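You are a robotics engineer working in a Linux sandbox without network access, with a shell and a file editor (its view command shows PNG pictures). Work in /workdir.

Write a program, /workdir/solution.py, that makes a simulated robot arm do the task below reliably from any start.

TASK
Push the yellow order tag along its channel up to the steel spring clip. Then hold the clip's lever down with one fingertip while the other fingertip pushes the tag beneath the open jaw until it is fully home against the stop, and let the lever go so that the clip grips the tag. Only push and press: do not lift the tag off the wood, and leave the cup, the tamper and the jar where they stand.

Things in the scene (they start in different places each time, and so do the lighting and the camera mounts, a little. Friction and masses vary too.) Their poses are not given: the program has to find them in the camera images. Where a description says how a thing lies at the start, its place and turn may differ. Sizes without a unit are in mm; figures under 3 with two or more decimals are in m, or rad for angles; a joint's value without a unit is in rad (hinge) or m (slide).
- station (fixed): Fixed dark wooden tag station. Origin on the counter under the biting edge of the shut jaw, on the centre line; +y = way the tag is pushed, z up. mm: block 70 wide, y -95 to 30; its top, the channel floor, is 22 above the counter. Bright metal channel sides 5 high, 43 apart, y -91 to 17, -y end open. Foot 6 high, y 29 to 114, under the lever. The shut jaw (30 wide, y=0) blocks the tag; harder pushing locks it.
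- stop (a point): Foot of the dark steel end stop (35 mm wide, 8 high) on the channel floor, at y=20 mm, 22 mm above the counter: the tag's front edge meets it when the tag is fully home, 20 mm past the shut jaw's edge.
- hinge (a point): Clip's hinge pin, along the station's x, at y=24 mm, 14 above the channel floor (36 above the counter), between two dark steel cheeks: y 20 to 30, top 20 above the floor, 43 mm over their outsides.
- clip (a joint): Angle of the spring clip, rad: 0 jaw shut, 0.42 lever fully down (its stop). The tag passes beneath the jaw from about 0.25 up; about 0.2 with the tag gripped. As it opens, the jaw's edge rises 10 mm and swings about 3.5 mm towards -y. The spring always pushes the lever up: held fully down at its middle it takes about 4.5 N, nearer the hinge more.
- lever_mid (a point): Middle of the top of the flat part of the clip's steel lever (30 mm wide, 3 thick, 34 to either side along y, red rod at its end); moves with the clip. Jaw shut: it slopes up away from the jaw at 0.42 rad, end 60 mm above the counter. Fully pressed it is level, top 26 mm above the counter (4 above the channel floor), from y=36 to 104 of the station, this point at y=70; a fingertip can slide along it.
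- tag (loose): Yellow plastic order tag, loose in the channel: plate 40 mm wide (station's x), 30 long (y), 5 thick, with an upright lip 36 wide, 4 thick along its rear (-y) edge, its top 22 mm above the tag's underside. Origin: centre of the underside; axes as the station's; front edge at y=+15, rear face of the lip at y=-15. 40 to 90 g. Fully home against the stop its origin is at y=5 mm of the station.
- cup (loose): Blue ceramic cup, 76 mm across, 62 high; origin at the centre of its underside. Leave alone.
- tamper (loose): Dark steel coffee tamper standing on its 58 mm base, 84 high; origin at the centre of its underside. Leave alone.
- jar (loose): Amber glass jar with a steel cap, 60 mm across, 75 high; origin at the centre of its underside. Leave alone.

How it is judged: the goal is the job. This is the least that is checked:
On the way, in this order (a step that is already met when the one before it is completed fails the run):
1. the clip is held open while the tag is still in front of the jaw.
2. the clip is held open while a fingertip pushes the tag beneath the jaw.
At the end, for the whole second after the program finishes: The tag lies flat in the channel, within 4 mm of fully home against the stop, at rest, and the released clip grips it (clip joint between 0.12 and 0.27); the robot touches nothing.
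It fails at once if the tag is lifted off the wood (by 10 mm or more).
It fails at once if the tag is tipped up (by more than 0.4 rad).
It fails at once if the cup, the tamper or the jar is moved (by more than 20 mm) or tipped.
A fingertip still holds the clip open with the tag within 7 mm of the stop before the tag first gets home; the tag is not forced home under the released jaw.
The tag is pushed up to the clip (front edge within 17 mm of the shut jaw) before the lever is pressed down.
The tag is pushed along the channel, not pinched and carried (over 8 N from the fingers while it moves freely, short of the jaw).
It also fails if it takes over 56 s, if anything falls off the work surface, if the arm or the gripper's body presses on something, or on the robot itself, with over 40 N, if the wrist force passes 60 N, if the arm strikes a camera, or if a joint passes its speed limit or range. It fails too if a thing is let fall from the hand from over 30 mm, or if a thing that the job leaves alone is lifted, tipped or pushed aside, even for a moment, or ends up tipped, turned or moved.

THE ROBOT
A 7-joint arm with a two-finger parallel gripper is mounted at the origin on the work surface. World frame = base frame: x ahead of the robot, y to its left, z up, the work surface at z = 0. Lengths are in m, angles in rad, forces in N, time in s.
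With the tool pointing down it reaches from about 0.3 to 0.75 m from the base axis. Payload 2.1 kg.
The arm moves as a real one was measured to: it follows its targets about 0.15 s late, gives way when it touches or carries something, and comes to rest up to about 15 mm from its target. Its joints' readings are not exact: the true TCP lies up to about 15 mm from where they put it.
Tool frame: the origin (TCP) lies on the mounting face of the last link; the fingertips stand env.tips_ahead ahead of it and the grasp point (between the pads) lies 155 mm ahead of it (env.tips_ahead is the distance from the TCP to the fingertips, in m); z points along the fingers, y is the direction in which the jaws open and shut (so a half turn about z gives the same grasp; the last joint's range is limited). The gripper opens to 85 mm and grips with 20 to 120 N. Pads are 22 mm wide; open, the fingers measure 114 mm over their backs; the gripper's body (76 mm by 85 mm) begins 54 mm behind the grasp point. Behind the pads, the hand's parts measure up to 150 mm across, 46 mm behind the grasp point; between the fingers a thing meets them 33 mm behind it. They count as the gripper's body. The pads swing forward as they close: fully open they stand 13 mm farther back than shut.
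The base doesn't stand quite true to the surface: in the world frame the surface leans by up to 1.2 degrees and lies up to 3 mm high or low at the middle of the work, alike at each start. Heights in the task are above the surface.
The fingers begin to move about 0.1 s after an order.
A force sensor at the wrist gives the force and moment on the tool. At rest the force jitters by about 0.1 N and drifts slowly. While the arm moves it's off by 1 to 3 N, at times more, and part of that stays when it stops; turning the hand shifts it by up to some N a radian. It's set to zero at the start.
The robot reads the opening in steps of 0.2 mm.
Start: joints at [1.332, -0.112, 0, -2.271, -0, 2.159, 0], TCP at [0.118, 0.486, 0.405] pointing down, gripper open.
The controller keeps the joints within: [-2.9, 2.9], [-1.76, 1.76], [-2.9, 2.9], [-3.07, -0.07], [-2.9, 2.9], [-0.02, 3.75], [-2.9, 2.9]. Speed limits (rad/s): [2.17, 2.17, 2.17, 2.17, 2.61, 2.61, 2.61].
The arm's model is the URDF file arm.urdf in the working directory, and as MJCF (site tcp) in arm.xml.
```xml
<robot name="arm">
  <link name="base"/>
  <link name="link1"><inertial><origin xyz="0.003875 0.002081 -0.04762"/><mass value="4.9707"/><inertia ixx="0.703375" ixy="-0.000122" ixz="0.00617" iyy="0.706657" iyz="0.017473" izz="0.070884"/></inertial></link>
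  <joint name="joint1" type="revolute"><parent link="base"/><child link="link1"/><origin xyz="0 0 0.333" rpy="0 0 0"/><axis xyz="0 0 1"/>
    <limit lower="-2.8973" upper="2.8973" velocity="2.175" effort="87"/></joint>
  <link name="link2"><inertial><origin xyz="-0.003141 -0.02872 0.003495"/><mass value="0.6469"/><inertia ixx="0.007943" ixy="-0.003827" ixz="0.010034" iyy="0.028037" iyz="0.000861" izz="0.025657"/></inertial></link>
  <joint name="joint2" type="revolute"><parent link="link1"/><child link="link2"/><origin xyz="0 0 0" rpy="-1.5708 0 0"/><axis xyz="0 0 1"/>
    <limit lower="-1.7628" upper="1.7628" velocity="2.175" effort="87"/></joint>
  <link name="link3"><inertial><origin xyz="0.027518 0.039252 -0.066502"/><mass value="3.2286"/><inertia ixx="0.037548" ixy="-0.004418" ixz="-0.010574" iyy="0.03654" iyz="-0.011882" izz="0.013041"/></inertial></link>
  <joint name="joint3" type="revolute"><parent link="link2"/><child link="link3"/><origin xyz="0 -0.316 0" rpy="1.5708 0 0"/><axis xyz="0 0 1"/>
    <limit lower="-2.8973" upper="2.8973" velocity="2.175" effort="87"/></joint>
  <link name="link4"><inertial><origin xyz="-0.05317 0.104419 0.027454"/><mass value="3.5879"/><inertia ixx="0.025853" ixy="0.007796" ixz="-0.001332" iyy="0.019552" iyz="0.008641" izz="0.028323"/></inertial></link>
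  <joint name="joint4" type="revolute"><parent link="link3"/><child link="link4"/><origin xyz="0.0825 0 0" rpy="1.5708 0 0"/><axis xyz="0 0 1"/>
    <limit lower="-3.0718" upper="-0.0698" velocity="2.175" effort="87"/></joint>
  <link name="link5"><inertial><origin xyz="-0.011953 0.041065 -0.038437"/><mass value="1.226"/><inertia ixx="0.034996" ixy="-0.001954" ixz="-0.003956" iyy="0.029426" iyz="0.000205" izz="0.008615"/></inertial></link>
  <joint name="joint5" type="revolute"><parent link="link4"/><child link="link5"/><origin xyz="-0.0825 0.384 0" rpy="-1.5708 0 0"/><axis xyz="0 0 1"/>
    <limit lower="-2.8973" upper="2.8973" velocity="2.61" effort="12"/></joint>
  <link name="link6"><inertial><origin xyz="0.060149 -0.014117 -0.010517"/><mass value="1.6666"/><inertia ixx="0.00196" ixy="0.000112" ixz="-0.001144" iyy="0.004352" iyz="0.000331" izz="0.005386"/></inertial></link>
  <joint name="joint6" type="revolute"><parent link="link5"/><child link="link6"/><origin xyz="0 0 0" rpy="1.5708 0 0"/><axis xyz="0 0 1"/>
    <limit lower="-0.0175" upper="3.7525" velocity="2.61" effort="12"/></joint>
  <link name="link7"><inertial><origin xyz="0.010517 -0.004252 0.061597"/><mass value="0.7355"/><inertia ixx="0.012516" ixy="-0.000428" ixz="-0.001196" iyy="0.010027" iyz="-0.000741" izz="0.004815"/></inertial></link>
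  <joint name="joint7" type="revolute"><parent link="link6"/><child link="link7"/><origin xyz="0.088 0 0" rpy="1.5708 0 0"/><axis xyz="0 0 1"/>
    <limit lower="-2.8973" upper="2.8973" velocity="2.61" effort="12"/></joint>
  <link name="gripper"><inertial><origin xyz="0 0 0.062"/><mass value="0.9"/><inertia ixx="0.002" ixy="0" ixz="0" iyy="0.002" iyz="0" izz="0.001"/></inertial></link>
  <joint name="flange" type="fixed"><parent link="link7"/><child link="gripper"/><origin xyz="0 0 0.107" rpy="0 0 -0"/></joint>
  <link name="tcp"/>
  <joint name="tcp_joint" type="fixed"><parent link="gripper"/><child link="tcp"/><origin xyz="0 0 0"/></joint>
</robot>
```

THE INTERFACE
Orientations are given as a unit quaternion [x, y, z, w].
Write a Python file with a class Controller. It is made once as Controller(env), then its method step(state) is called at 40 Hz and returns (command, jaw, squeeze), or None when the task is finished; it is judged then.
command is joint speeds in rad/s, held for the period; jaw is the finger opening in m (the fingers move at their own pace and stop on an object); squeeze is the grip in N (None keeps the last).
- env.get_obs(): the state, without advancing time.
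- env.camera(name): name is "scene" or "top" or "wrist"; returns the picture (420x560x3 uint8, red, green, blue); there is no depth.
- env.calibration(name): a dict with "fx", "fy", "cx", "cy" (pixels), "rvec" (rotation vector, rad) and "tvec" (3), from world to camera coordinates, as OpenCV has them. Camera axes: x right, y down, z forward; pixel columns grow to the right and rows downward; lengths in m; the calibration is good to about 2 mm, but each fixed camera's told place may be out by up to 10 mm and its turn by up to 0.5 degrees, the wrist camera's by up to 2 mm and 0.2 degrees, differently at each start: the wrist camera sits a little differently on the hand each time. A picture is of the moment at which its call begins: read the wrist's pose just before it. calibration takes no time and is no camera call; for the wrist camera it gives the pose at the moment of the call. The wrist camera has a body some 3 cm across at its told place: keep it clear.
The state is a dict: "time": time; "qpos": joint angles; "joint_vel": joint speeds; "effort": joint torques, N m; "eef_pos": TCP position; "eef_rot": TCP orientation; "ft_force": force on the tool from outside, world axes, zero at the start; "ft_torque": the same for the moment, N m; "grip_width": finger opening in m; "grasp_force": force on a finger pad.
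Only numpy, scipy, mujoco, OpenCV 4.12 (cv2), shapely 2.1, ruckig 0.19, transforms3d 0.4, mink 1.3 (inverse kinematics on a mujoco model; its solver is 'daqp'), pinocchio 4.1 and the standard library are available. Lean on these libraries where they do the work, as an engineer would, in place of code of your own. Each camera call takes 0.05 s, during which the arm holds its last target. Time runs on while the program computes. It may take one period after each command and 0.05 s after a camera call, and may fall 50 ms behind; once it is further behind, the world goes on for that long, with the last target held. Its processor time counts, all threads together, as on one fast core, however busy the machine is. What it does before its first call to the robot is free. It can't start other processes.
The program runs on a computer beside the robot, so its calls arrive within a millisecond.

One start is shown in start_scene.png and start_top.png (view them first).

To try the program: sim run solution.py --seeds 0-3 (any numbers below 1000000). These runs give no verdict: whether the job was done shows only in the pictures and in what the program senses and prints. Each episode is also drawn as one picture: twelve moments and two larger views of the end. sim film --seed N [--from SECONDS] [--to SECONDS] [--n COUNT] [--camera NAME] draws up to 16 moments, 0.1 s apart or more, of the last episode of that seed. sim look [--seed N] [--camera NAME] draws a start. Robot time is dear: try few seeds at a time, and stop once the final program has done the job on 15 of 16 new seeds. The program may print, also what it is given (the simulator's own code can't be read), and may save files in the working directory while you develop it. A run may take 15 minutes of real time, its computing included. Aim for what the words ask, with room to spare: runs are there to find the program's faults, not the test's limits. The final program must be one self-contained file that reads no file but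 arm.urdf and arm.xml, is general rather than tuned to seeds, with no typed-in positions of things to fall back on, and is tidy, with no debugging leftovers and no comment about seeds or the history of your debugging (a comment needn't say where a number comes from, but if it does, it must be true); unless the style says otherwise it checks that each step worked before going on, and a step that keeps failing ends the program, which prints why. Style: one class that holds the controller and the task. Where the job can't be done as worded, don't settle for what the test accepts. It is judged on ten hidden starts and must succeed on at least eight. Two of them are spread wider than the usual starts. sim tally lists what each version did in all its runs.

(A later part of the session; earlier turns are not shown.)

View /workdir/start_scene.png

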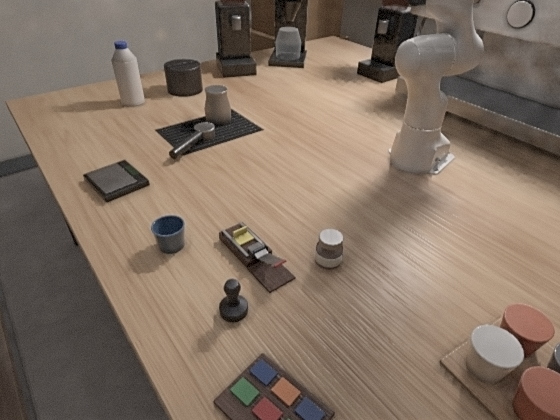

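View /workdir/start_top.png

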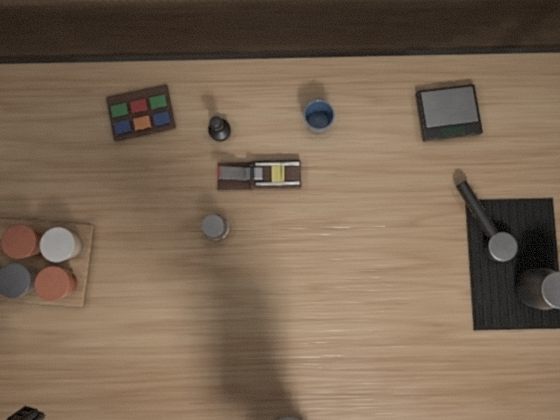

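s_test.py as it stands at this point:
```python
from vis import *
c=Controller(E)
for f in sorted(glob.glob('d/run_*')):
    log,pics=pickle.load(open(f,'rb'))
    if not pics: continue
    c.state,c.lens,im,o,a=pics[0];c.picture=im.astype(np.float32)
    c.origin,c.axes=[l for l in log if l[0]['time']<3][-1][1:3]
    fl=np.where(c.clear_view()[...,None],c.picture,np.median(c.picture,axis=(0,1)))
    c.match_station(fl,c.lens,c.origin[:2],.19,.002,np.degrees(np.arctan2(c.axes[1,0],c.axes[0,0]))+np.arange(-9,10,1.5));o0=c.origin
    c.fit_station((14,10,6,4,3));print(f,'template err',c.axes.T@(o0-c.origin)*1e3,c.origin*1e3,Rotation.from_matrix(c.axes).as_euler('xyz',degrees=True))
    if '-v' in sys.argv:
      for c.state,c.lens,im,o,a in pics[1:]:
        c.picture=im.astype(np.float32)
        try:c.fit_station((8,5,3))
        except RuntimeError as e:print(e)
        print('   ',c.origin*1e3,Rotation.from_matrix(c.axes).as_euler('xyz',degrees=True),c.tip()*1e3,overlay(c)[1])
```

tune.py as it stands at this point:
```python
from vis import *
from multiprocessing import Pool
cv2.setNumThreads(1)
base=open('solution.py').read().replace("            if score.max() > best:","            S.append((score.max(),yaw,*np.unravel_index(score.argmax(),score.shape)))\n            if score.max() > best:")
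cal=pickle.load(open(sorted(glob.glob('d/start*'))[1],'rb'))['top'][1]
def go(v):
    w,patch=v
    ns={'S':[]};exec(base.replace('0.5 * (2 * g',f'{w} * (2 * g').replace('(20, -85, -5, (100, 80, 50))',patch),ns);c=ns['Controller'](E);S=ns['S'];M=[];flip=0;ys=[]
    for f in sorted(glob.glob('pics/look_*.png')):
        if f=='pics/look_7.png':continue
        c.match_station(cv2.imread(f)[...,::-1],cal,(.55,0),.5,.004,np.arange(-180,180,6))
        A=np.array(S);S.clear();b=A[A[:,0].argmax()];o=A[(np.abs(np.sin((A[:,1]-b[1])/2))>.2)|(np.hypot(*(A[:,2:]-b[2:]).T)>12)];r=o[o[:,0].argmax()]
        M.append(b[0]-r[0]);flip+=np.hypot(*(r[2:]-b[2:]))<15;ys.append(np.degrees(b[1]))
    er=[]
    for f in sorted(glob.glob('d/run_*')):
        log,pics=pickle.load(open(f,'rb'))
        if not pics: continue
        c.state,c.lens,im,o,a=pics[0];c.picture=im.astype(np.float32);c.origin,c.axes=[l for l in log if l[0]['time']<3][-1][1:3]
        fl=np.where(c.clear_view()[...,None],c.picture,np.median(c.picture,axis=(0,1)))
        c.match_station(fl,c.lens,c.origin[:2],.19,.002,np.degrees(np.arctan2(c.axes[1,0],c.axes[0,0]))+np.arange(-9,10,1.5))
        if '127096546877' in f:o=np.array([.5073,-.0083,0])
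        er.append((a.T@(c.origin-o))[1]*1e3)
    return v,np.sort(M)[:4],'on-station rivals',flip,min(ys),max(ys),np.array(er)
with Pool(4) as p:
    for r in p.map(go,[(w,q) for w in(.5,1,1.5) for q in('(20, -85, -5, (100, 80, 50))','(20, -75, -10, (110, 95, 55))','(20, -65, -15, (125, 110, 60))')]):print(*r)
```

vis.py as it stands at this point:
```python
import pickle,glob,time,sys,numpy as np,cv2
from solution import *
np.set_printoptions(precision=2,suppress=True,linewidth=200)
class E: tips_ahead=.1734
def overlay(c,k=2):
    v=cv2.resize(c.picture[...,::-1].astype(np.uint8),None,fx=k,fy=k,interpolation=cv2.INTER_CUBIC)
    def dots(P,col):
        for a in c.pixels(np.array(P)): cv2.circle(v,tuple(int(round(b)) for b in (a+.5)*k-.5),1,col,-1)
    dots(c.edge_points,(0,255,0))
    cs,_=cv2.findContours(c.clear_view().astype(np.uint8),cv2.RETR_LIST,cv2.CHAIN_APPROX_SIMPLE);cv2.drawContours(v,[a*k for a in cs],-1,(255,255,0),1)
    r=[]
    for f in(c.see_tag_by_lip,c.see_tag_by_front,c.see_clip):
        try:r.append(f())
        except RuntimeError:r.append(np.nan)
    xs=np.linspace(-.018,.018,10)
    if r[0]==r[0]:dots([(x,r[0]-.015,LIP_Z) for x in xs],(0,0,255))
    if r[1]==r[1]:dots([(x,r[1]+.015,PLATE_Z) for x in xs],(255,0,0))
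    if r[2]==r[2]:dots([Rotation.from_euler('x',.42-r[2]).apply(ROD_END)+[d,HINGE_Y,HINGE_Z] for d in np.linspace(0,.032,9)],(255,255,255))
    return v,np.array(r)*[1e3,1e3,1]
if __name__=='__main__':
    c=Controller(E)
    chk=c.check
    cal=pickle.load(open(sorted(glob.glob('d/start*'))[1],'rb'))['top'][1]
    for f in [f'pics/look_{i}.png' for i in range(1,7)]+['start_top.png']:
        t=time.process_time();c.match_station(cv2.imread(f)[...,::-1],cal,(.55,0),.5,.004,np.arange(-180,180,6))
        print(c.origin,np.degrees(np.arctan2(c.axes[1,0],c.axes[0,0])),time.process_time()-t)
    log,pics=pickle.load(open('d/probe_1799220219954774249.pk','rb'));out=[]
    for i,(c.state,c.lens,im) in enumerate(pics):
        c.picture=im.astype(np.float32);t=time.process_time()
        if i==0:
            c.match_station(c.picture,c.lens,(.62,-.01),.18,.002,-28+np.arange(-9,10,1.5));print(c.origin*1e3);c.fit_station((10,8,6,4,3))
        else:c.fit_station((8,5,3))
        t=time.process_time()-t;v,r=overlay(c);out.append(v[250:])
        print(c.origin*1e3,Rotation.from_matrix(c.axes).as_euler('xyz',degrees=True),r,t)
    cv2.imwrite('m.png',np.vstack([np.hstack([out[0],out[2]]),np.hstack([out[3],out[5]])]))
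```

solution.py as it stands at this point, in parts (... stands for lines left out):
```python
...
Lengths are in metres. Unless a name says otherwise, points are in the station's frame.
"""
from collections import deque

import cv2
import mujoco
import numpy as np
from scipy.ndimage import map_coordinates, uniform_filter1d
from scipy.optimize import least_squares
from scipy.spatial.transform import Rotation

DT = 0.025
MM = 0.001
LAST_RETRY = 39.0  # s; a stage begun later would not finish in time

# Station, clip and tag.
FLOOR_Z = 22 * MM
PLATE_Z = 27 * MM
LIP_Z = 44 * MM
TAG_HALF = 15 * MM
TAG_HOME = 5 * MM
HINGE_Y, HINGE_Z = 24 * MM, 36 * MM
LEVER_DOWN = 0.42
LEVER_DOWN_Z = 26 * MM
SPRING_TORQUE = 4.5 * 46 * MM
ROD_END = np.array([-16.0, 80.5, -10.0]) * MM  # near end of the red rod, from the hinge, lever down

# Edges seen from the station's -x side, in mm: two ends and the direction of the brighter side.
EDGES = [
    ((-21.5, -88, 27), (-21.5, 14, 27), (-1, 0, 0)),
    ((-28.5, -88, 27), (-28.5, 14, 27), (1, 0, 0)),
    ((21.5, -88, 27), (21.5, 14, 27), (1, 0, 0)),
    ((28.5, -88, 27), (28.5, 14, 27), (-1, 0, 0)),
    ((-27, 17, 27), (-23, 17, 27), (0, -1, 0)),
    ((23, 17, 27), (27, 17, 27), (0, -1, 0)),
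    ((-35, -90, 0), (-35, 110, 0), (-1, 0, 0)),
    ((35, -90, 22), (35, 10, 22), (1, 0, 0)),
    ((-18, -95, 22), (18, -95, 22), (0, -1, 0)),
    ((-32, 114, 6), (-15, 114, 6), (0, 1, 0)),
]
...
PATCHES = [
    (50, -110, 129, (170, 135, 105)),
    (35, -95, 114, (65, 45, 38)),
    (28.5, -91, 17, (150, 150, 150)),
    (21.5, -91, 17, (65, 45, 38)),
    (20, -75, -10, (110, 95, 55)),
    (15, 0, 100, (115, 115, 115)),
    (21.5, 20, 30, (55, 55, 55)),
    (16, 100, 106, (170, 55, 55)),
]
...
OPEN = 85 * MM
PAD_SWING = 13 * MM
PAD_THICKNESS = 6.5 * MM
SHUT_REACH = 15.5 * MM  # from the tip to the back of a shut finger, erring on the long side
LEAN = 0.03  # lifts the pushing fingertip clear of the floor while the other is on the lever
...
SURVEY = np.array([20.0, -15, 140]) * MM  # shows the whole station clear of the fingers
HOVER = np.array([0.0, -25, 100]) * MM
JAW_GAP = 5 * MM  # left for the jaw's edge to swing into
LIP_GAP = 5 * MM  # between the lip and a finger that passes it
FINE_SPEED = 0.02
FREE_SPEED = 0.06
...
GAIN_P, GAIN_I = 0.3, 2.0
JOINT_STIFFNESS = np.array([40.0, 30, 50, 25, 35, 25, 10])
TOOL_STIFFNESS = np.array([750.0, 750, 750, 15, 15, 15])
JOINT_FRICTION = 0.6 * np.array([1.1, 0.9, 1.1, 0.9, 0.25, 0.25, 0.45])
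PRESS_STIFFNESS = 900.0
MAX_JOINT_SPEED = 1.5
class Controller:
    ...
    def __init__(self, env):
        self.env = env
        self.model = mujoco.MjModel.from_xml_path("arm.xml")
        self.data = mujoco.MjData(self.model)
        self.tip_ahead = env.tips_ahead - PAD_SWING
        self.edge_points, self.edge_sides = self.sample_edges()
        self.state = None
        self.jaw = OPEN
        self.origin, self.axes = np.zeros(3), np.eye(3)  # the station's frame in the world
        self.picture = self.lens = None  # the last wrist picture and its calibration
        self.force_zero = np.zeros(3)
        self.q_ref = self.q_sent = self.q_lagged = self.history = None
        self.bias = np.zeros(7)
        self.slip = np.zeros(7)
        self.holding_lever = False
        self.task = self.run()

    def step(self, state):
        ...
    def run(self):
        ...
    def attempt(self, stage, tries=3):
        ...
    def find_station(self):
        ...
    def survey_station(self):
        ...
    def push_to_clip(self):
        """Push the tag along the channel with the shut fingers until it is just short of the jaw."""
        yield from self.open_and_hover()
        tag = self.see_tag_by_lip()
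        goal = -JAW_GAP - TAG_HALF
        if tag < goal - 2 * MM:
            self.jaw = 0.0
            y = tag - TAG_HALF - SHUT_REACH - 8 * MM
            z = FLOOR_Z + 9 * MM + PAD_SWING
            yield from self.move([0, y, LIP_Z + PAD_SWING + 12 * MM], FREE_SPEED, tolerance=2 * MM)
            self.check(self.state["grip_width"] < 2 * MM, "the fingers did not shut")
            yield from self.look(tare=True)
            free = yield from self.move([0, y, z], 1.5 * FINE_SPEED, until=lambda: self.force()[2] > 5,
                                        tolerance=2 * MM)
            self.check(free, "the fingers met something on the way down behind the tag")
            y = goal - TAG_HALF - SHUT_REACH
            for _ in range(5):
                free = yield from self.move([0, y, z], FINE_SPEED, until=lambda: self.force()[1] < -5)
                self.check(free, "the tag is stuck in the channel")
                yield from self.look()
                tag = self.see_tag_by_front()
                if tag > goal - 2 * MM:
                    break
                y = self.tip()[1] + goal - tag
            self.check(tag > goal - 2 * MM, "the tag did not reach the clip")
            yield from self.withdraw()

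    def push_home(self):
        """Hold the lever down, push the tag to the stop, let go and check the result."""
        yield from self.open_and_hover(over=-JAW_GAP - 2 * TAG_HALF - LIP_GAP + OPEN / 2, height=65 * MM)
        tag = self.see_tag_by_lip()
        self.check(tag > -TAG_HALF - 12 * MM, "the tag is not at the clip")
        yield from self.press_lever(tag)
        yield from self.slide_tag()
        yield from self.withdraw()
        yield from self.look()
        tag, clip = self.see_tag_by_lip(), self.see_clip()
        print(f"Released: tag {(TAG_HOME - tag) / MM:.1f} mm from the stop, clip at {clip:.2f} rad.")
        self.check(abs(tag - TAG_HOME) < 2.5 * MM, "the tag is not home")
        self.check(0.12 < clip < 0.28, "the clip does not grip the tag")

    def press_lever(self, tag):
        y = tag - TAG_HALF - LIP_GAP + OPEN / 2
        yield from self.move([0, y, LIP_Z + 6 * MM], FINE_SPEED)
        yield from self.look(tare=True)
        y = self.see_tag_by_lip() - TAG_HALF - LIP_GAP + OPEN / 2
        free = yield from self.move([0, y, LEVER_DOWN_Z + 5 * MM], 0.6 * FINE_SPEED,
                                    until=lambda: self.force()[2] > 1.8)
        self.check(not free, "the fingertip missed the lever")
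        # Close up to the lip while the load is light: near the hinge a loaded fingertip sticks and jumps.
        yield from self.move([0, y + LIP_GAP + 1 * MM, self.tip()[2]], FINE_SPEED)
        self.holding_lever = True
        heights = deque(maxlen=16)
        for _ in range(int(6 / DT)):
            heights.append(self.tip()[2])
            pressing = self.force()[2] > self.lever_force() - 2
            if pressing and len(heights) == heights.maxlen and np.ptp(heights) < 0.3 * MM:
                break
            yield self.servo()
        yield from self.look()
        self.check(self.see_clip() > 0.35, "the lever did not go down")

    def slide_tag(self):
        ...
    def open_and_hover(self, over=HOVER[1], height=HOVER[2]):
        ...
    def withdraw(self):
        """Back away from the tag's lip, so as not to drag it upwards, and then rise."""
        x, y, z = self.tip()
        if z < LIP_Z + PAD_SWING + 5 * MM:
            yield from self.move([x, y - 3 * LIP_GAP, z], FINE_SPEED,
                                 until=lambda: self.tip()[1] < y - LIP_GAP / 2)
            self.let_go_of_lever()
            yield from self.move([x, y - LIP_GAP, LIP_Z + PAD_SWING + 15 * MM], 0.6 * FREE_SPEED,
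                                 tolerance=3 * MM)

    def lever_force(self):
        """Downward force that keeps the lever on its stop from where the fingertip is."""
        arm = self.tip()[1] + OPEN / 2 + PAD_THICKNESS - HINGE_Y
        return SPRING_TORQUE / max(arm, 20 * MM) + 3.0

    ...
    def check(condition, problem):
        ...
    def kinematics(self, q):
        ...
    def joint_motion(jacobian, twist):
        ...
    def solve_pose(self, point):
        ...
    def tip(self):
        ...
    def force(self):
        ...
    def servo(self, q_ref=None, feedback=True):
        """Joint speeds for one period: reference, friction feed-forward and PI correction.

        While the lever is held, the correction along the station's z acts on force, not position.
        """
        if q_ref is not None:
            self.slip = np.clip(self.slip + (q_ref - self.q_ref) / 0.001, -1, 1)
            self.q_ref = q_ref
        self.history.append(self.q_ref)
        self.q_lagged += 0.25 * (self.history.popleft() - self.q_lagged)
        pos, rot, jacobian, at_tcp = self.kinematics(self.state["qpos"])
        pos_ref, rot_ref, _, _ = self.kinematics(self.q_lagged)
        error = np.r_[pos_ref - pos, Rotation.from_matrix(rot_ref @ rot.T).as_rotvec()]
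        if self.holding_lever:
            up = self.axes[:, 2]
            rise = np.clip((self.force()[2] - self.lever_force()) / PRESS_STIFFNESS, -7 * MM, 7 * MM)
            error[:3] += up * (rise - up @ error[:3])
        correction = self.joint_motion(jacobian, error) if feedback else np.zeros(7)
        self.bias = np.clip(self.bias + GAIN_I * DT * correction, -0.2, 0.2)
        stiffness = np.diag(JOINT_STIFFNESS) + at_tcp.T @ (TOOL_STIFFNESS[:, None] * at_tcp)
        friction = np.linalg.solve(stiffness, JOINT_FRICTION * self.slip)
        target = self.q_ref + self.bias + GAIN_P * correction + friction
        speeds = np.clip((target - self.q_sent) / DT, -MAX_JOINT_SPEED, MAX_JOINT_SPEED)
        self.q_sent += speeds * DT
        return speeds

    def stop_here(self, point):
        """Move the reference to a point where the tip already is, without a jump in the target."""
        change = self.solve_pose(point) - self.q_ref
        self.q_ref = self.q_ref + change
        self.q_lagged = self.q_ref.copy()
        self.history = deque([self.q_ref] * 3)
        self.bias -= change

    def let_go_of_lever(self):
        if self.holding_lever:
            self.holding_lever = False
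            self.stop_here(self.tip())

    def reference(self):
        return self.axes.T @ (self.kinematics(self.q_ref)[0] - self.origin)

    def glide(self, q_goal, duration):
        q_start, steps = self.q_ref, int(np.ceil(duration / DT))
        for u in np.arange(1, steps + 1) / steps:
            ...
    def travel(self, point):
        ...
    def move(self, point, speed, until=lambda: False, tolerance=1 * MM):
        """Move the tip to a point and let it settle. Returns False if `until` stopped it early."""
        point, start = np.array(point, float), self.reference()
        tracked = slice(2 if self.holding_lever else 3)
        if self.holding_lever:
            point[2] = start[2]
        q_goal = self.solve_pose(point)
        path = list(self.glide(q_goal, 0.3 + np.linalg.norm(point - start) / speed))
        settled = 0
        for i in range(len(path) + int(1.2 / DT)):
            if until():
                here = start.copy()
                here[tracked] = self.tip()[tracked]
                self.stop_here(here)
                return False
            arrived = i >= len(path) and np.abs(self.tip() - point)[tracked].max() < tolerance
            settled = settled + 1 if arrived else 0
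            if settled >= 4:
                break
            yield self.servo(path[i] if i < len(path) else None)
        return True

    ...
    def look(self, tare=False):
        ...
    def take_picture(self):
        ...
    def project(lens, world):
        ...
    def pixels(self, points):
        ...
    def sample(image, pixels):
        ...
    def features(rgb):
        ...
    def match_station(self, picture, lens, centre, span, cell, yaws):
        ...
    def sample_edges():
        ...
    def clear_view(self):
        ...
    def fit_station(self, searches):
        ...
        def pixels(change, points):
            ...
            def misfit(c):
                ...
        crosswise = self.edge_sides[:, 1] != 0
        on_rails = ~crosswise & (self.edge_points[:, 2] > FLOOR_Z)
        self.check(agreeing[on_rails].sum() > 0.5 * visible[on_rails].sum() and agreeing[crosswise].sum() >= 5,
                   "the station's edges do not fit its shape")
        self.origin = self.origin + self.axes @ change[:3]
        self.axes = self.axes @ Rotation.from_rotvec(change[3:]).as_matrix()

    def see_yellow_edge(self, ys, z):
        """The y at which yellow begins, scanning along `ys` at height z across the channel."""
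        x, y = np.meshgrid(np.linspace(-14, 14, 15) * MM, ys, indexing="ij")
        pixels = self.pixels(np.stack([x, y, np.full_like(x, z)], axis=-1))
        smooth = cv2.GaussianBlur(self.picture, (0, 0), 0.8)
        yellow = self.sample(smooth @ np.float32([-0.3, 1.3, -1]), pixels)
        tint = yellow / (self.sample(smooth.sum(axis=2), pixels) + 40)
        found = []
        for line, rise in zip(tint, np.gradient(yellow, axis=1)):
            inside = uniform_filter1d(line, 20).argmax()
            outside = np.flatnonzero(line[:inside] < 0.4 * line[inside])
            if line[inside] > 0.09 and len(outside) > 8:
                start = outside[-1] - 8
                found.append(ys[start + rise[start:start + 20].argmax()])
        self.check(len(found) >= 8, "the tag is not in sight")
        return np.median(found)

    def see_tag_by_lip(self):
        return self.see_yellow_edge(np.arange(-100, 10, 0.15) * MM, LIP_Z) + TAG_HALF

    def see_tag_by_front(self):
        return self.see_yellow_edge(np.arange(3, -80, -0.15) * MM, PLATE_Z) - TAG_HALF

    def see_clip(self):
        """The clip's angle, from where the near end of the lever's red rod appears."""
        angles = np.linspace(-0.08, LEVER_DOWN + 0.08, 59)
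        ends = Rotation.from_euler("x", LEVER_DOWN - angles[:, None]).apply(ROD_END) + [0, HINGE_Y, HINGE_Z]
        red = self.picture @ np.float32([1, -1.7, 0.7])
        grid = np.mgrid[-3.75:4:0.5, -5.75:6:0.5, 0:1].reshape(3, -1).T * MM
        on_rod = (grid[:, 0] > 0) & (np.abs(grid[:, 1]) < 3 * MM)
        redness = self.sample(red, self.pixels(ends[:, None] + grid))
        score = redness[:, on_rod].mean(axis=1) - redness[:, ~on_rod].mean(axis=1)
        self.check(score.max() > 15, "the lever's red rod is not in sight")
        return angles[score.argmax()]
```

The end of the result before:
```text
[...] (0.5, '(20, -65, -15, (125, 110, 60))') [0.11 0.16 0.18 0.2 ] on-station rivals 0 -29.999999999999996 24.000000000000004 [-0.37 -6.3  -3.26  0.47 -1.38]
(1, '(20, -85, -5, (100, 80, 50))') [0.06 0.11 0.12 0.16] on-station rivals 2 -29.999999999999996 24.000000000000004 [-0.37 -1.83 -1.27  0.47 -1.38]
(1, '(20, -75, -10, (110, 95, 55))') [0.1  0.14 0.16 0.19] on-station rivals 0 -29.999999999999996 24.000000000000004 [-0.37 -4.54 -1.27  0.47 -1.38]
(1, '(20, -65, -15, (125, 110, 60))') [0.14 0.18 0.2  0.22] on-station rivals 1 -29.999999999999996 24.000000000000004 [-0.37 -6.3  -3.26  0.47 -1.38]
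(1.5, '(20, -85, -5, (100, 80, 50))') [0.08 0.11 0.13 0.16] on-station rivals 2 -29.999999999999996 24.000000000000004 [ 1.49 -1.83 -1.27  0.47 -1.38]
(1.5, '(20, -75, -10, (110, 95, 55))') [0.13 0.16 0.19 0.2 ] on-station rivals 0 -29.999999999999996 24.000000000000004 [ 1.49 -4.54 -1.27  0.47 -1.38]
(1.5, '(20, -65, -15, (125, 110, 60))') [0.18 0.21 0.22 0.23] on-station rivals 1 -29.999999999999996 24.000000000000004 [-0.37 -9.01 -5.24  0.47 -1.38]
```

```bash
cd /workdir; sed -i 's/0.5 \* (2 \* g/1.5 * (2 * g/; s/(20, -85, -5, (100, 80, 50))/(20, -75, -10, (110, 95, 55))/' solution.py; python s_test.py; cat solution.py dbg_tail.py > dbg.py; sim run dbg.py --seeds 1,3,9,11
```

```text
d/run_127095503186.pk template err [-0.5   1.48  2.11] [ 599.97 -103.59   -2.09] [ -0.21  -1.53 -21.55]
d/run_127096546877.pk template err [ 0.62 -4.56  2.58] [507.31  -8.3   -2.63] [-0.73  0.41 27.97]
d/run_127101131890.pk template err [ 1.16 -1.28  1.61] [470.67  25.1   -1.61] [-1.42  1.35  6.44]
d/run_873608918878.pk template err [0.82 0.47 0.22] [607.06 -36.06  -0.21] [ -1.02  -0.33 -26.03]
d/run_947966345663.pk template err [ 0.79 -1.4   0.71] [ 599.78 -102.42   -0.74] [ -1.02   0.04 -21.88]
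seed 1: ran (50.99 s, 1.52 s of it while the program computed)
  peaks (forces smoothed over 0.04 s; joint_speed as a share of its limit): {'wrist_N': 17.68, 'joint_speed': 0.38}
  printed:
    4.7 look tip [ 11.5   8.7 142.5] F [-2.9  0.7 -0.1] w 84.9 org [507.3  -8.3  -2.6] [-0.7  0.4 28. ]
    6.4 look tip [ -1.2 -27.5  96.9] F [-2.8  1.  -0.2] w 84.9 org [504.7  -8.4  -1.2] [-1.6  2.3 27.7]
          lip -49.6
    8.6 look tip [  4.7 -89.5  67.6] F [ 0. -0. -0.] w 0.0 org [501.9  -9.7  -1.5] [-1.6  2.3 27.7]
    12.3 look tip [ -2.2 -51.5  43.4] F [ 0.2 -0.5 -0.1] w -0.0 org [503.   -7.7  -0.8] [-1.6  2.3 27.9]
          front -14.7
    15.6 look tip [-4.4  3.4 65.7] F [-0.1 -0.2 -0.1] w 84.9 org [505.7  -6.5  -1.1] [-1.6  2.3 27.9]
          lip -25.0
    17.0 look tip [ 0.4 -2.2 49.4] F [-0.   0.1 -0. ] w 84.9 org [505.2  -6.6  -0.8] [-1.6  2.3 28. ]
          lip -24.8
    23.0 look tip [ 0.8  2.2 31.7] F [ 2.3 -9.9  9.9] w 84.9 org [504.8  -5.9  -1. ] [-1.6  2.3 28. ]
          clip 0.33
    push_home: the lever did not go down
    27.5 look tip [-2.   4.2 66.5] F [-0.1  0.1 -0.2] w 84.9 org [505.8  -6.6  -1.1] [-1.6  2.3 27.9]
          lip -25.1
    28.9 look tip [ 0.7 -2.8 49.2] F [-0.  -0.1  0.1] w 84.9 org [505.3  -6.6  -0.9] [-1.6  2.3 27.9]
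          lip -24.8
    34.8 look tip [ 0.5  2.  31.8] F [  1.7 -10.7  10.1] w 84.9 org [504.8  -5.9  -1. ] [-1.6  2.3 28. ]
          clip 0.33
    push_home: the lever did not go down
    39.2 look tip [-2.2  4.3 66.6] F [-0.1  0.2  0.2] w 84.9 org [506.   -6.6  -1.3] [-1.6  2.3 27.7]
          lip -25.0
    40.7 look tip [ 0.8 -2.7 49.2] F [-0. -0.  0.] w 84.9 org [505.4  -6.6  -0.9] [-1.6  2.3 27.7]
          lip -24.8
    46.8 look tip [ 0.6  2.  31.9] F [  1.8 -10.5  10.1] w 84.9 org [504.8  -5.9  -1.1] [-1.6  2.3 28.1]
          clip 0.32
    push_home: the lever did not go down
    Stopped: the lever did not go down
    file 382477106079 t 49.6917
seed 3: ran (31.66 s, 1.48 s of it while the program computed)
  peaks (forces smoothed over 0.04 s; joint_speed as a share of its limit): {'wrist_N': 14.77, 'joint_speed': 0.38}
  printed:
    4.6 look tip [ 10.9 -18.8 141.3] F [-0.3 -1.1 -0.1] w 84.9 org [470.7  25.1  -1.6] [-1.4  1.3  6.4]
    6.2 look tip [  1.1 -26.5  98.4] F [ 0.1 -1.2 -0.2] w 84.9 org [470.   26.5  -1.1] [-1.5  1.2  6.5]
          lip -49.0
    7.9 look tip [  3.5 -87.9  68.7] F [0.1 0.1 0.3] w 0.0 org [467.   26.2  -1.4] [-1.5  1.2  6.5]
    11.6 look tip [ -1.7 -51.7  44.1] F [ 0.1  0.  -0.1] w -0.0 org [468.6  27.6  -1.5] [-1.5  1.2  6.5]
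          front -22.8
    12.6 look tip [ -0.5 -48.1  44.5] F [ 0.1  0.3 -0.2] w 0.0 org [468.7  27.6  -1.4] [-1.5  1.2  6.4]
          front -19.2
    16.2 look tip [-3.8  3.2 64.7] F [ 0.1  0.3 -0.2] w 84.9 org [471.1  27.9  -0.9] [-1.5  1.2  6.5]
          lip -19.9
    17.5 look tip [ 0.5  2.2 49.5] F [ 0.1 -0.  -0. ] w 84.9 org [471.   28.1  -1. ] [-1.5  1.2  6.4]
          lip -20.0
    23.6 look tip [ 0.8  7.8 29. ] F [ 1.2 -7.8  9.1] w 84.9 org [470.4  28.5  -0.5] [-1.5  1.2  6.4]
          clip 0.42
          lip -19.7
    27.5 look tip [-0.5 33.  29.7] F [  1.1 -12.2   7.5] w 84.9 org [ 4.716e+02  2.890e+01 -3.000e-01] [-1.5  1.2  6.3]
          lip 4.4
          clip 0.42
       slide vmax 19 jump 4.4 Fy -12.6 Fz 7.2..10.0 dz 0.9
    30.3 look tip [-2.5 29.  72.3] F [-0.  -0.  -0.1] w 84.9 org [ 4.722e+02  2.790e+01 -4.000e-01] [-1.5  1.2  6.4]
          lip 4.4
          clip 0.20
    Released: tag 0.6 mm from the stop, clip at 0.20 rad.
    Done: the tag is home and the clip grips it.
    file 382467699372 t 30.3083
seed 9: ran (29.48 s, 1.51 s of it while the program computed)
  peaks (forces smoothed over 0.04 s; joint_speed as a share of its limit): {'wrist_N': 19.94, 'joint_speed': 0.38}
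  printed:
    4.6 look tip [ 27.1  -5.3 141.9] F [-1.6 -0.9  0.1] w 84.9 org [711.5  30.4  -1.8] [-1.1 -0.1 17.6]
    6.3 look tip [ -1.2 -27.3 100.1] F [-1.8 -0.7 -0.1] w 84.9 org [710.2  32.2  -1.8] [-1.2  0.5 17.7]
          lip -34.1
    7.8 look tip [  4.  -74.7  68.5] F [ 0.2  0.2 -0.2] w 0.0 org [707.7  32.3  -1.9] [-1.2  0.5 18. ]
    10.8 look tip [ -1.4 -51.2  43.5] F [-0.1 -0.5  0.1] w 0.0 org [708.9  33.5  -1.5] [-1.2  0.5 17.9]
          front -14.2
    14.1 look tip [-3.6  4.  65. ] F [-0.2  0.1  0.4] w 84.9 org [711.3  33.4  -0.8] [-1.2  0.5 17.8]
          lip -22.4
    15.7 look tip [ 0.1 -0.4 50.1] F [ 0.1  0.  -0.1] w 84.9 org [ 7.11e+02  3.36e+01 -7.00e-01] [-1.2  0.5 17.8]
          lip -22.4
    22.0 look tip [ 1.2  3.8 30.5] F [ 4.8 -9.3  9.6] w 84.9 org [710.6  34.6  -1.3] [-1.2  0.5 17.9]
          clip 0.39
          lip -22.7
    25.0 look tip [-1.9 32.9 29.8] F [  3.6 -13.2   6.8] w 84.9 org [711.9  35.   -0.9] [-1.2  0.5 17.8]
          lip 4.4
          clip 0.40
       slide vmax 42 jump 8.9 Fy -14.9 Fz 6.6..14.4 dz 0.6
    28.1 look tip [-1.8 27.8 71. ] F [-0.2 -0.3 -0.3] w 84.9 org [712.4  33.5  -0.8] [-1.2  0.5 17.7]
          lip 4.4
          clip 0.15
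    Released: tag 0.6 mm from the stop, clip at 0.15 rad.
    Done: the tag is home and the clip grips it.
    file 382485331785 t 28.1333
seed 11: ran (29.24 s, 1.49 s of it while the program computed)
  peaks (forces smoothed over 0.04 s; joint_speed as a share of its limit): {'wrist_N': 14.96, 'joint_speed': 0.38}
  printed:
    4.7 look tip [  0.  -19.5 142.9] F [-1.8  1.1  0.2] w 84.9 org [486.9   6.3  -3.1] [ -0.3  -0.8 -25.2]
    6.2 look tip [  0.9 -25.4  98.4] F [-1.8  1.4  0.3] w 84.9 org [485.9   7.3  -2.8] [ -0.4  -0.3 -25.2]
          lip -33.1
    7.7 look tip [  2.1 -72.5  69.3] F [-0.   0.2  0.3] w 0.0 org [484.5   8.6  -3.4] [ -0.4  -0.3 -25.2]
    11.3 look tip [  0.4 -50.4  42.5] F [ 0.2  0.1 -0.2] w 0.0 org [484.6   8.8  -2.4] [ -0.4  -0.3 -25. ]
          front -20.7
    14.5 look tip [-2.5  3.6 64.8] F [ 0.  -0.1 -0.2] w 84.9 org [486.7   7.5  -2.6] [ -0.4  -0.3 -25.1]
          lip -21.4
    16.0 look tip [ 0.2  1.4 49.7] F [-0.1  0.2 -0. ] w 84.9 org [486.3   7.6  -2.5] [ -0.4  -0.3 -25. ]
          lip -21.2
    21.4 look tip [-0.3  7.7 31. ] F [-2.  -7.8  8.6] w 84.9 org [486.5   7.9  -2.6] [ -0.4  -0.3 -25. ]
          clip 0.40
          lip -20.5
    25.0 look tip [ 1.1 33.1 30.7] F [  2.2 -12.    6.6] w 84.9 org [487.1   7.7  -2.3] [ -0.4  -0.3 -25. ]
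          lip 4.6
          clip 0.42
       slide vmax 56 jump 7.2 Fy -13.8 Fz 4.2..15.3 dz 0.8
    27.9 look tip [-0.6 27.3 72.9] F [-0.1  0.  -0. ] w 84.9 org [487.7   6.6  -3.3] [ -0.4  -0.3 -25.4]
          lip 4.3
          clip 0.17
    Released: tag 0.7 mm from the stop, clip at 0.17 rad.
    Done: the tag is home and the clip grips it.
    file 382597162445 t 27.8917
seed 1 drawn, picture: /workdir/pics/film_15_1.png
seed 3 drawn, picture: /workdir/pics/film_15_3.png
seed 9 drawn, picture: /workdir/pics/film_15_9.png
seed 11 drawn, picture: /workdir/pics/film_15_11.png
4 run
```

```bash
cd /workdir; python - <<'E'
s=open('solution.py').read()
def rep(a,b):
    global s
    assert s.count(a)==1,a
    s=s.replace(a,b)
a=s.index("    def see_yellow_edge");b=s.index("        smooth = cv2.GaussianBlur(self.picture, (0, 0), 0.8)")
s=s[:a]+'''    def see_tag(self):
        """The tag's y, from the top rear edge of its lip: where the yellow begins along the channel."""
        ys = np.arange(-100, 10, 0.15) * MM
        x, y = np.meshgrid(np.linspace(-14, 14, 15) * MM, ys, indexing="ij")
        pixels = self.pixels(np.stack([x, y, np.full_like(x, LIP_Z)], axis=-1))
'''+s[b:]
a=s.index("        return np.median(found)");b=s.index("    def see_clip")
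s=s[:a]+"        return np.median(found) + TAG_HALF\n\n"+s[b:]
s=s.replace("see_tag_by_lip","see_tag").replace("see_tag_by_front","see_tag")
rep("PLATE_Z = 27 * MM\n","")
rep("goal = -JAW_GAP - TAG_HALF","goal = -JAW_GAP - TAG_HALF")
rep("[-16.0, 80.5, -10.0]","[-16.0, 80.5, -8.5]")
rep("0.12 < clip < 0.28","0.1 < clip < 0.3")
rep("""        \"\"\"Downward force that keeps the lever on its stop from where the fingertip is.\"\"\"
        arm = self.tip()[1] + OPEN / 2 + PAD_THICKNESS - HINGE_Y
        return SPRING_TORQUE / max(arm, 20 * MM) + 3.0
""","""        \"\"\"Downward force that keeps the lever on its stop against the spring and the fingertip's drag.\"\"\"
        arm = self.tip()[1] + OPEN / 2 + PAD_THICKNESS - HINGE_Y
        drag = np.clip(-self.force()[1], 0, 15)
        return (SPRING_TORQUE + drag * (HINGE_Z - LEVER_DOWN_Z)) / max(arm, 20 * MM) + 2.0
""")
rep("""        heights = deque(maxlen=16)
        for _ in range(int(6 / DT)):
            heights.append(self.tip()[2])
            pressing = self.force()[2] > self.lever_force() - 2
            if pressing and len(heights) == heights.maxlen and np.ptp(heights) < 0.3 * MM:
                break
            yield self.servo()
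""","""        heights = deque(maxlen=12)
        for _ in range(int(6 / DT)):
            heights.append(self.tip()[2])
            pressing = self.force()[2] > self.lever_force() - 1.5
            if pressing and len(heights) == heights.maxlen and np.ptp(heights) < 0.3 * MM:
                break
            self.stop_here()  # the fingertip rides with the lever instead of straining sideways
            yield self.servo()
""")
a=s.index("    def stop_here");b=s.index("    def reference")
s=s[:a]+'''    def stop_here(self):
        """Bring the reference to where the tip is, without a jump in the arm's target."""
        change = self.solve_pose(self.tip()) - self.q_ref
        self.q_ref = self.q_ref + change
        self.q_lagged = self.q_ref.copy()
        self.history = deque([self.q_ref] * 3)
        self.bias -= change

'''+s[b:]
rep("            self.let_go_of_lever()\n","            self.holding_lever = False\n            self.stop_here()\n")
rep("""                here = start.copy()
                here[tracked] = self.tip()[tracked]
                self.stop_here(here)
""","""                self.stop_here()
""")
rep("""        if self.holding_lever:
            point[2] = start[2]
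""","")
open('solution.py','w').write(s)
v=open('vis.py').read().replace('c.see_tag_by_lip,c.see_tag_by_front','c.see_tag,lambda:np.nan');open('vis.py','w').write(v)
d=open('dbg_tail.py').read();a=d.index("    def see_tag_by_front");b=d.index("    def see_clip");d=(d[:a]+d[b:]).replace('see_tag_by_lip','see_tag');open('dbg_tail.py','w').write(d)
E
cat > tg.py <<'E'
from vis import *
c=Controller(E);out=[]
for f in sorted(glob.glob('d/run_*')):
    log,pics=pickle.load(open(f,'rb'));s=''
    for c.state,c.lens,im,c.origin,c.axes in pics[:12]:
        c.picture=im.astype(np.float32);v,r=overlay(c);shut=c.state['grip_width']<.01;s+=f" {'S' if shut else ''}{r[0]:.1f}/{r[2]:.2f}"
        if shut and c.tip()[2]<.05:out.append(v[400:700,400:800])
    print(f[-8:-3],s)
out=out[:15];out+=[out[0]*0]*(-len(out)%5)
cv2.imwrite('m.png',np.vstack([np.hstack(out[i:i+5]) for i in range(0,len(out),5)]))
E
python tg.py
```

View /workdir/m.png

```text
03186  -39.8/-0.08 -39.7/-0.01 S-39.5/nan S-22.6/nan -22.3/-0.02 -22.4/-0.03 -22.9/0.39 4.1/0.41 4.3/0.18
46877  -32.0/nan -29.2/nan -29.2/nan -29.2/nan
31890  -49.3/-0.03 -48.8/-0.00 S-48.7/nan S-22.3/nan -23.3/-0.01 S-23.2/nan S-22.7/nan -23.0/-0.00 S-23.2/nan S-22.5/nan
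99372  -49.1/-0.02 -49.0/-0.00 S-48.7/nan S-23.7/nan S-20.2/nan -19.9/0.01 -20.0/-0.00 -19.7/0.44 4.4/0.44 4.4/0.21
06079  -50.6/-0.03 -49.6/-0.01 S-49.6/nan S-24.4/nan -25.0/-0.02 -24.8/-0.01 -25.0/0.35 -25.1/-0.02 -24.8/-0.01 -25.0/0.35 -25.0/-0.02 -24.8/-0.01
31785  -34.1/-0.08 -34.1/-0.05 S-39.2/nan S-22.0/nan -22.4/-0.06 -22.4/-0.04 -22.7/0.41 4.4/0.41 4.4/0.16
62445  -33.1/-0.05 -33.1/-0.02 S-33.4/nan S-21.4/nan -21.4/-0.01 -21.2/-0.01 -20.5/0.42 4.6/0.43 4.3/0.18
18878  -33.7/-0.00 -33.7/-0.00 S-34.3/nan S-21.1/nan -20.8/-0.01 -20.6/-0.01 -21.1/0.44 4.6/0.44 4.6/0.19
74236 
45663  -39.7/-0.01 -40.0/-0.02 S-39.7/nan S-22.1/nan -22.1/-0.02 -22.3/-0.03 -22.4/0.42 4.3/0.42 4.1/0.18
58346
```

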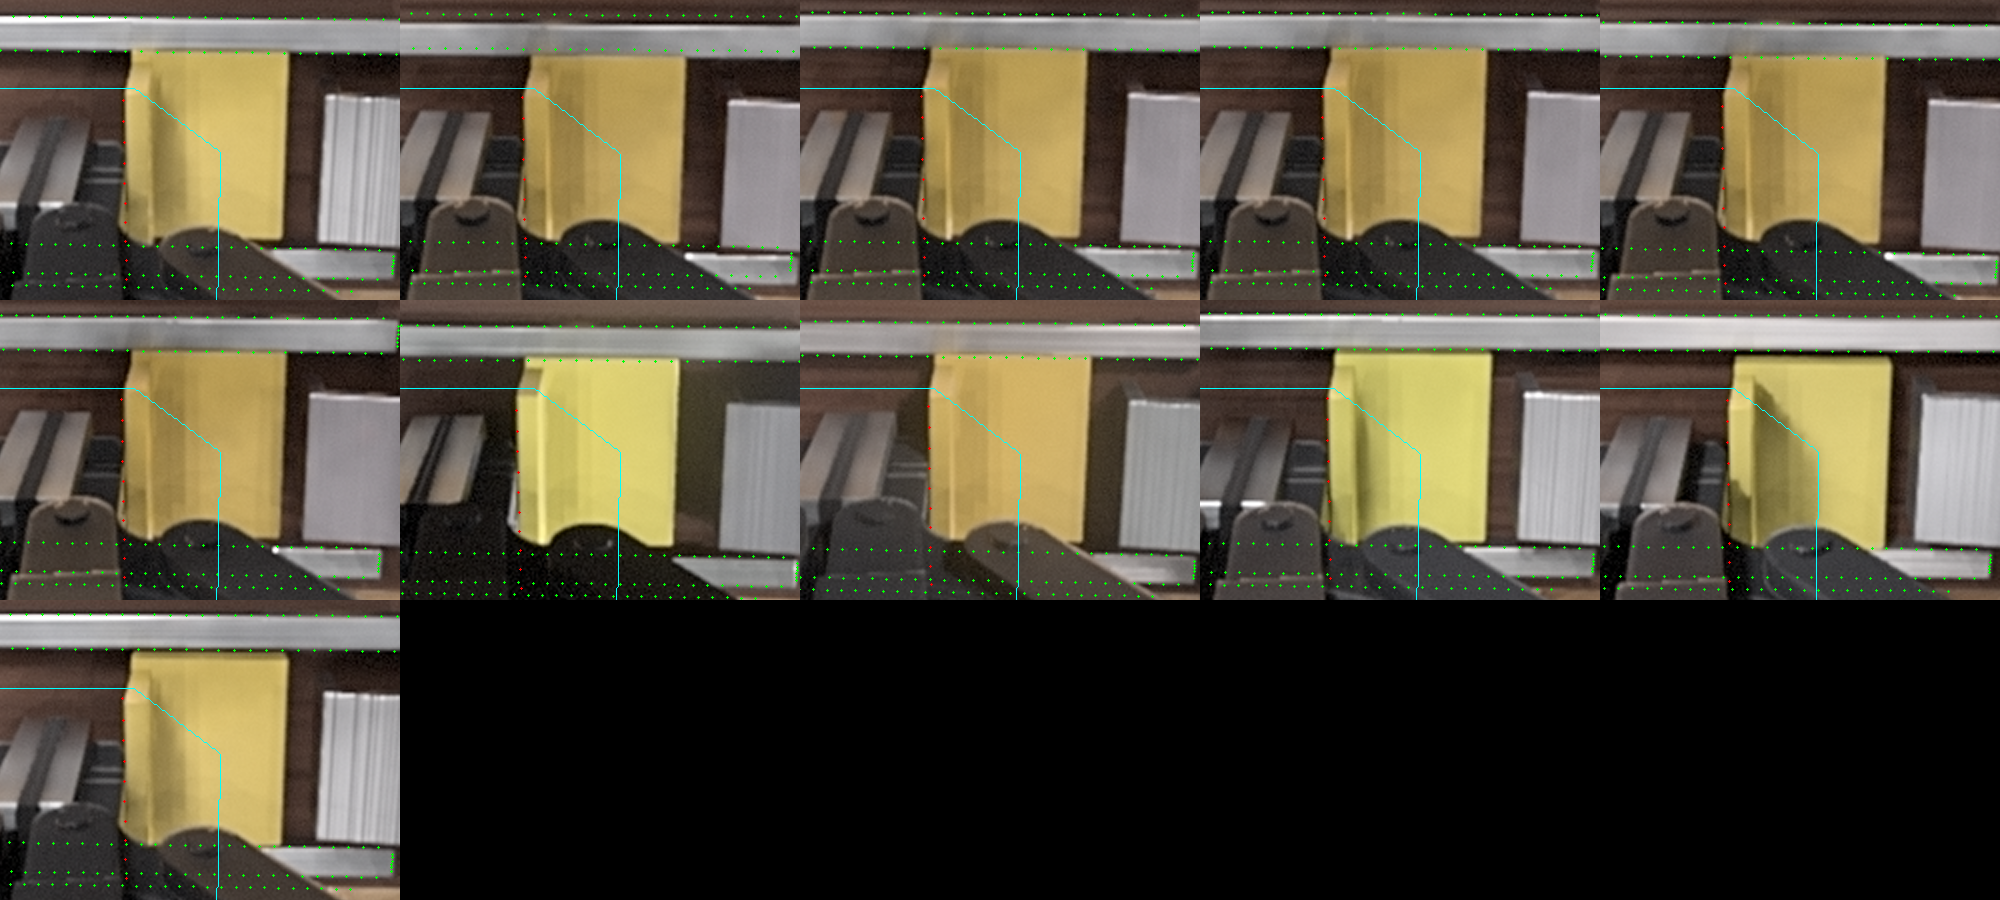

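```bash
cd /workdir; python - <<'E'
s=open('solution.py').read()
a=s.index("        for line, rise in zip(tint");b=s.index("        self.check(len(found) >= 8")
s=s[:a]+'''        for line, rise in zip(tint, yellow[:, 6:] - yellow[:, :-6]):
            # The tag's reflections in the wood are fainter and softer than its edge.
            start = np.argmax(rise > 0.5 * rise.max())
            edge = start + rise[start:start + 10].argmax() + 3
            if line[edge:edge + 25].max() > 0.1:
                found.append(ys[edge])
'''+s[b:]
s=s.replace("import map_coordinates, uniform_filter1d","import map_coordinates")
open('solution.py','w').write(s)
E
python tg.py; cat solution.py dbg_tail.py > dbg.py; sim run dbg.py --seeds 1,9,14,15 | grep -v drawn
```

```text
03186  -40.1/-0.08 -39.7/-0.01 S-39.7/nan S-22.6/nan -22.4/-0.02 -22.4/-0.03 -22.7/0.39 4.3/0.41 4.3/0.18
46877  -32.2/nan -29.2/nan -29.2/nan -29.2/nan
31890  -49.3/-0.03 -49.0/-0.00 S-48.7/nan S-22.4/nan -23.3/-0.01 S-23.3/nan S-22.6/nan -23.2/-0.00 S-22.9/nan S-22.4/nan
99372  -49.3/-0.02 -49.0/-0.00 S-48.7/nan S-23.8/nan S-20.2/nan -19.9/0.01 -20.0/-0.00 -19.6/0.44 4.6/0.44 4.3/0.21
06079  -50.8/-0.03 -49.6/-0.01 S-49.3/nan S-24.4/nan -25.0/-0.02 -24.8/-0.01 -24.8/0.35 -25.1/-0.02 -24.8/-0.01 -24.8/0.35 -25.0/-0.02 -24.8/-0.01
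31785  -33.7/-0.08 -33.5/-0.05 S-33.2/nan S-22.0/nan -22.3/-0.06 -22.3/-0.04 -22.7/0.41 4.4/0.41 4.4/0.16
62445  -33.4/-0.05 -33.1/-0.02 S-33.2/nan S-21.4/nan -21.4/-0.01 -21.4/-0.01 -20.3/0.42 4.6/0.43 4.3/0.18
18878  -33.8/-0.00 -33.7/-0.00 S-34.1/nan S-21.1/nan -20.8/-0.01 -20.6/-0.01 -20.9/0.44 4.6/0.44 4.4/0.19
74236 
45663  -40.0/-0.01 -40.0/-0.02 S-39.8/nan S-22.0/nan -22.1/-0.02 -22.3/-0.03 -22.3/0.42 4.3/0.42 4.1/0.18
58346 
seed 1: ran (45.92 s, 1.52 s of it while the program computed)
  peaks (forces smoothed over 0.04 s; joint_speed as a share of its limit): {'wrist_N': 23.45, 'joint_speed': 0.38}
  printed:
    4.7 look tip [ 11.5   8.7 142.5] F [-2.9  0.7 -0.1] w 84.9 org [507.3  -8.3  -2.6] [-0.7  0.4 28. ]
    6.4 look tip [ -1.2 -27.5  96.9] F [-2.8  1.  -0.2] w 84.9 org [504.7  -8.4  -1.2] [-1.6  2.3 27.7]
          lip -49.6
    8.6 look tip [  4.7 -89.5  67.6] F [ 0. -0. -0.] w 0.0 org [501.9  -9.7  -1.5] [-1.6  2.3 27.7]
    12.3 look tip [ -2.2 -51.5  43.4] F [ 0.2 -0.5 -0.1] w -0.0 org [503.   -7.7  -0.8] [-1.6  2.3 27.9]
          lip -24.4
    13.2 look tip [  0.  -46.6  44.2] F [-0.  -0.2 -0. ] w 0.0 org [503.3  -7.6  -1. ] [-1.6  2.3 28. ]
          lip -19.4
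    16.4 look tip [-4.   3.4 65.8] F [ 0.1 -0.1  0.1] w 84.9 org [505.9  -6.5  -1.3] [-1.6  2.3 27.7]
          lip -19.9
    18.3 look tip [ 0.6  3.1 49.6] F [ 0.1  0.  -0. ] w 84.9 org [505.4  -6.4  -0.7] [-1.6  2.3 27.8]
          lip -19.9
    24.0 look tip [ 1.8  5.2 29.8] F [ 0.2 -7.8 10.8] w 84.9 org [504.9  -6.   -0.7] [-1.6  2.3 28.3]
          clip 0.42
          lip -19.4
    push_home: the station's edges do not fit its shape
    32.0 look tip [-2.3  2.9 64.9] F [-0.1 -0.1  0. ] w 84.9 org [505.9  -6.6  -1.3] [-1.6  2.3 27.8]
          lip 4.0
    34.0 look tip [-0.9 27.1 49.7] F [ 0.   0.1 -0.1] w 84.9 org [506.8  -5.7  -1. ] [-1.6  2.3 27.8]
          lip 3.8
    39.9 look tip [-0.4 32.6 30.4] F [ 0.9 -3.6  5.6] w 84.9 org [506.7  -5.4  -0.9] [-1.6  2.3 27.6]
          clip 0.42
          lip 4.1
    41.8 look tip [ 0.9 33.9 29.7] F [-4.2 -8.2  8.6] w 84.9 org [ 5.063e+02 -5.300e+00 -1.000e-01] [-1.6  2.3 28. ]
          lip 4.4
          clip 0.42
       slide vmax 11 jump 1.1 Fy -8.6 Fz 5.4..8.5 dz 0.1
    44.6 look tip [ 0.5 29.8 72.8] F [ 0.3 -0.1  0.2] w 84.9 org [506.8  -6.3  -0.6] [-1.6  2.3 27.9]
          lip 4.0
          clip 0.17
    Released: tag 1.0 mm from the stop, clip at 0.17 rad.
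    Done: the tag is home and the clip grips it.
    file 469896427256 t 44.5667
seed 9: ran (28.78 s, 1.51 s of it while the program computed)
  peaks (forces smoothed over 0.04 s; joint_speed as a share of its limit): {'wrist_N': 20.85, 'joint_speed': 0.38}
  printed:
    4.6 look tip [ 27.1  -5.3 141.9] F [-1.6 -0.9  0.1] w 84.9 org [711.5  30.4  -1.8] [-1.1 -0.1 17.6]
    6.3 look tip [ -1.2 -27.3 100.1] F [-1.8 -0.7 -0.1] w 84.9 org [710.2  32.2  -1.8] [-1.2  0.5 17.7]
          lip -33.5
    7.8 look tip [  4.  -74.2  68.6] F [ 0.2  0.2 -0.2] w 0.0 org [707.8  32.5  -1.9] [-1.2  0.5 17.9]
    10.7 look tip [ -1.2 -50.9  42.9] F [-0.  -0.4 -0.1] w 0.0 org [708.7  33.3  -0.9] [-1.2  0.5 18. ]
          lip -21.7
    14.1 look tip [-3.9  3.8 65.5] F [-0.2  0.1  0.4] w 84.9 org [711.3  33.4  -0.8] [-1.2  0.5 17.8]
          lip -22.3
    15.7 look tip [ 0.1 -0.4 50.1] F [ 0.1 -0.1 -0.1] w 84.9 org [ 7.11e+02  3.36e+01 -6.00e-01] [-1.2  0.5 17.8]
          lip -22.1
    21.2 look tip [ 0.9  2.7 30.1] F [ 0.2 -7.5 10.8] w 84.9 org [710.8  34.7  -1.3] [-1.2  0.5 17.8]
          clip 0.42
          lip -22.9
    24.3 look tip [ 2.3 32.9 29.9] F [  7.1 -14.3   7.6] w 84.9 org [ 7.115e+02  3.490e+01 -7.000e-01] [-1.2  0.5 17.8]
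          lip 4.6
          clip 0.42
       slide vmax 41 jump 9.3 Fy -15.7 Fz 7.4..14.8 dz 0.6
    27.4 look tip [ 0.6 28.3 70.9] F [-0.1 -0.  -0.2] w 84.9 org [ 7.124e+02  3.350e+01 -7.000e-01] [-1.2  0.5 17.8]
          lip 4.4
          clip 0.16
    Released: tag 0.6 mm from the stop, clip at 0.16 rad.
    Done: the tag is home and the clip grips it.
    file 469816485569 t 27.4333
seed 14: ran (30.03 s, 1.48 s of it while the program computed)
  peaks (forces smoothed over 0.04 s; joint_speed as a share of its limit): {'wrist_N': 23.71, 'joint_speed': 0.38}
  printed:
    4.7 look tip [ 16.7   5.4 143.7] F [-0.1  0.2 -0. ] w 84.9 org [573.9  -3.2  -3.9] [ 0.1 -1.2 22.9]
    6.4 look tip [ -0.9 -29.   97.7] F [0.  0.3 0. ] w 84.9 org [571.6  -2.8  -2.8] [-1.   0.6 22.7]
          lip -46.0
    8.7 look tip [  4.4 -86.6  68. ] F [0.1 0.1 0. ] w 0.0 org [568.6  -2.9  -3.2] [-1.   0.6 22.7]
    12.3 look tip [ -1.9 -50.8  43.1] F [ 0.3 -0.3 -0.3] w -0.0 org [570.1  -1.8  -2.3] [-1.   0.6 22.7]
          lip -22.0
    15.5 look tip [-3.6  4.6 64.6] F [ 0.1 -0.3  0.2] w 84.9 org [572.7  -1.7  -1.4] [-1.   0.6 22.6]
          lip -22.3
    17.0 look tip [-0.2  0.2 49.8] F [ 0.1 -0.1 -0.1] w 84.9 org [572.4  -1.6  -1.2] [-1.   0.6 22.6]
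          lip -22.1
    22.4 look tip [ 1.   2.7 30.3] F [ 0.3 -6.9 11. ] w 84.9 org [572.   -0.7  -1.8] [-1.   0.6 22.7]
          clip 0.43
          lip -22.7
    25.7 look tip [ 0.8 32.9 29.8] F [  5.2 -13.3   7.4] w 84.9 org [ 5.73e+02 -1.00e-01 -1.40e+00] [-1.   0.6 22.7]
          lip 4.3
          clip 0.42
       slide vmax 48 jump 10.9 Fy -16.6 Fz 7.0..17.0 dz 0.4
    28.7 look tip [ 0.2 28.  71.7] F [-0.2  0.2 -0.4] w 84.9 org [573.8  -1.5  -1.4] [-1.   0.6 22.6]
          lip 4.3
          clip 0.17
    Released: tag 0.7 mm from the stop, clip at 0.17 rad.
    Done: the tag is home and the clip grips it.
    file 470023907557 t 28.6833
seed 15: ran (31.32 s, 1.47 s of it while the program computed)
  peaks (forces smoothed over 0.04 s; joint_speed as a share of its limit): {'wrist_N': 18.11, 'joint_speed': 0.37}
  printed:
    4.5 look tip [  8.8 -10.9 141.9] F [ 1.3 -1.9 -0.1] w 84.9 org [543.6  66.3  -1.9] [ -0.1  -1.3 -24.1]
    6.1 look tip [  0.7 -26.8  98.8] F [ 1.4 -1.7  0.2] w 84.9 org [542.4  68.   -1.5] [ -0.5  -0.6 -24.2]
          lip -58.4
    7.9 look tip [  2.9 -98.4  69.5] F [0.1 0.2 0.2] w 0.0 org [540.2  70.4  -2.5] [ -0.5  -0.6 -24. ]
    12.1 look tip [ -0.9 -50.4  43. ] F [-0.3  0.2 -0.1] w 0.0 org [541.4  69.7  -1.7] [ -0.5  -0.6 -24. ]
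          lip -24.1
    12.9 look tip [  0.1 -46.1  43.8] F [-0.1 -0.2  0.1] w -0.0 org [541.4  69.5  -1.5] [ -0.5  -0.6 -24.1]
          lip -19.7
    16.0 look tip [-2.4  3.9 64.3] F [-0.3 -0.1  0. ] w 84.9 org [543.2  68.1  -1.3] [ -0.5  -0.6 -24.2]
          lip -19.9
    17.5 look tip [ 0.2  2.4 50. ] F [ 0.2 -0.  -0.1] w 84.9 org [542.9  68.3  -1.4] [ -0.5  -0.6 -24. ]
          lip -20.0
    23.1 look tip [-0.8  5.2 29.4] F [-1.9 -7.8 10.5] w 84.9 org [542.9  69.   -1.4] [ -0.5  -0.6 -24.1]
          clip 0.42
          lip -20.5
    27.2 look tip [ 0.5 35.3 29.2] F [ 3.8 -7.5  6.5] w 84.9 org [543.6  68.3  -1.4] [ -0.5  -0.6 -24.1]
          lip 4.3
          clip 0.42
       slide vmax 39 jump 6.2 Fy -13.4 Fz 6.5..14.9 dz 0.8
    30.0 look tip [-1.2 30.  71.4] F [0.  0.3 0.2] w 84.9 org [544.1  67.4  -1.3] [ -0.5  -0.6 -24.2]
          lip 4.4
          clip 0.17
    Released: tag 0.6 mm from the stop, clip at 0.17 rad.
    Done: the tag is home and the clip grips it.
    file 469983914739 t 29.9667
4 run
```

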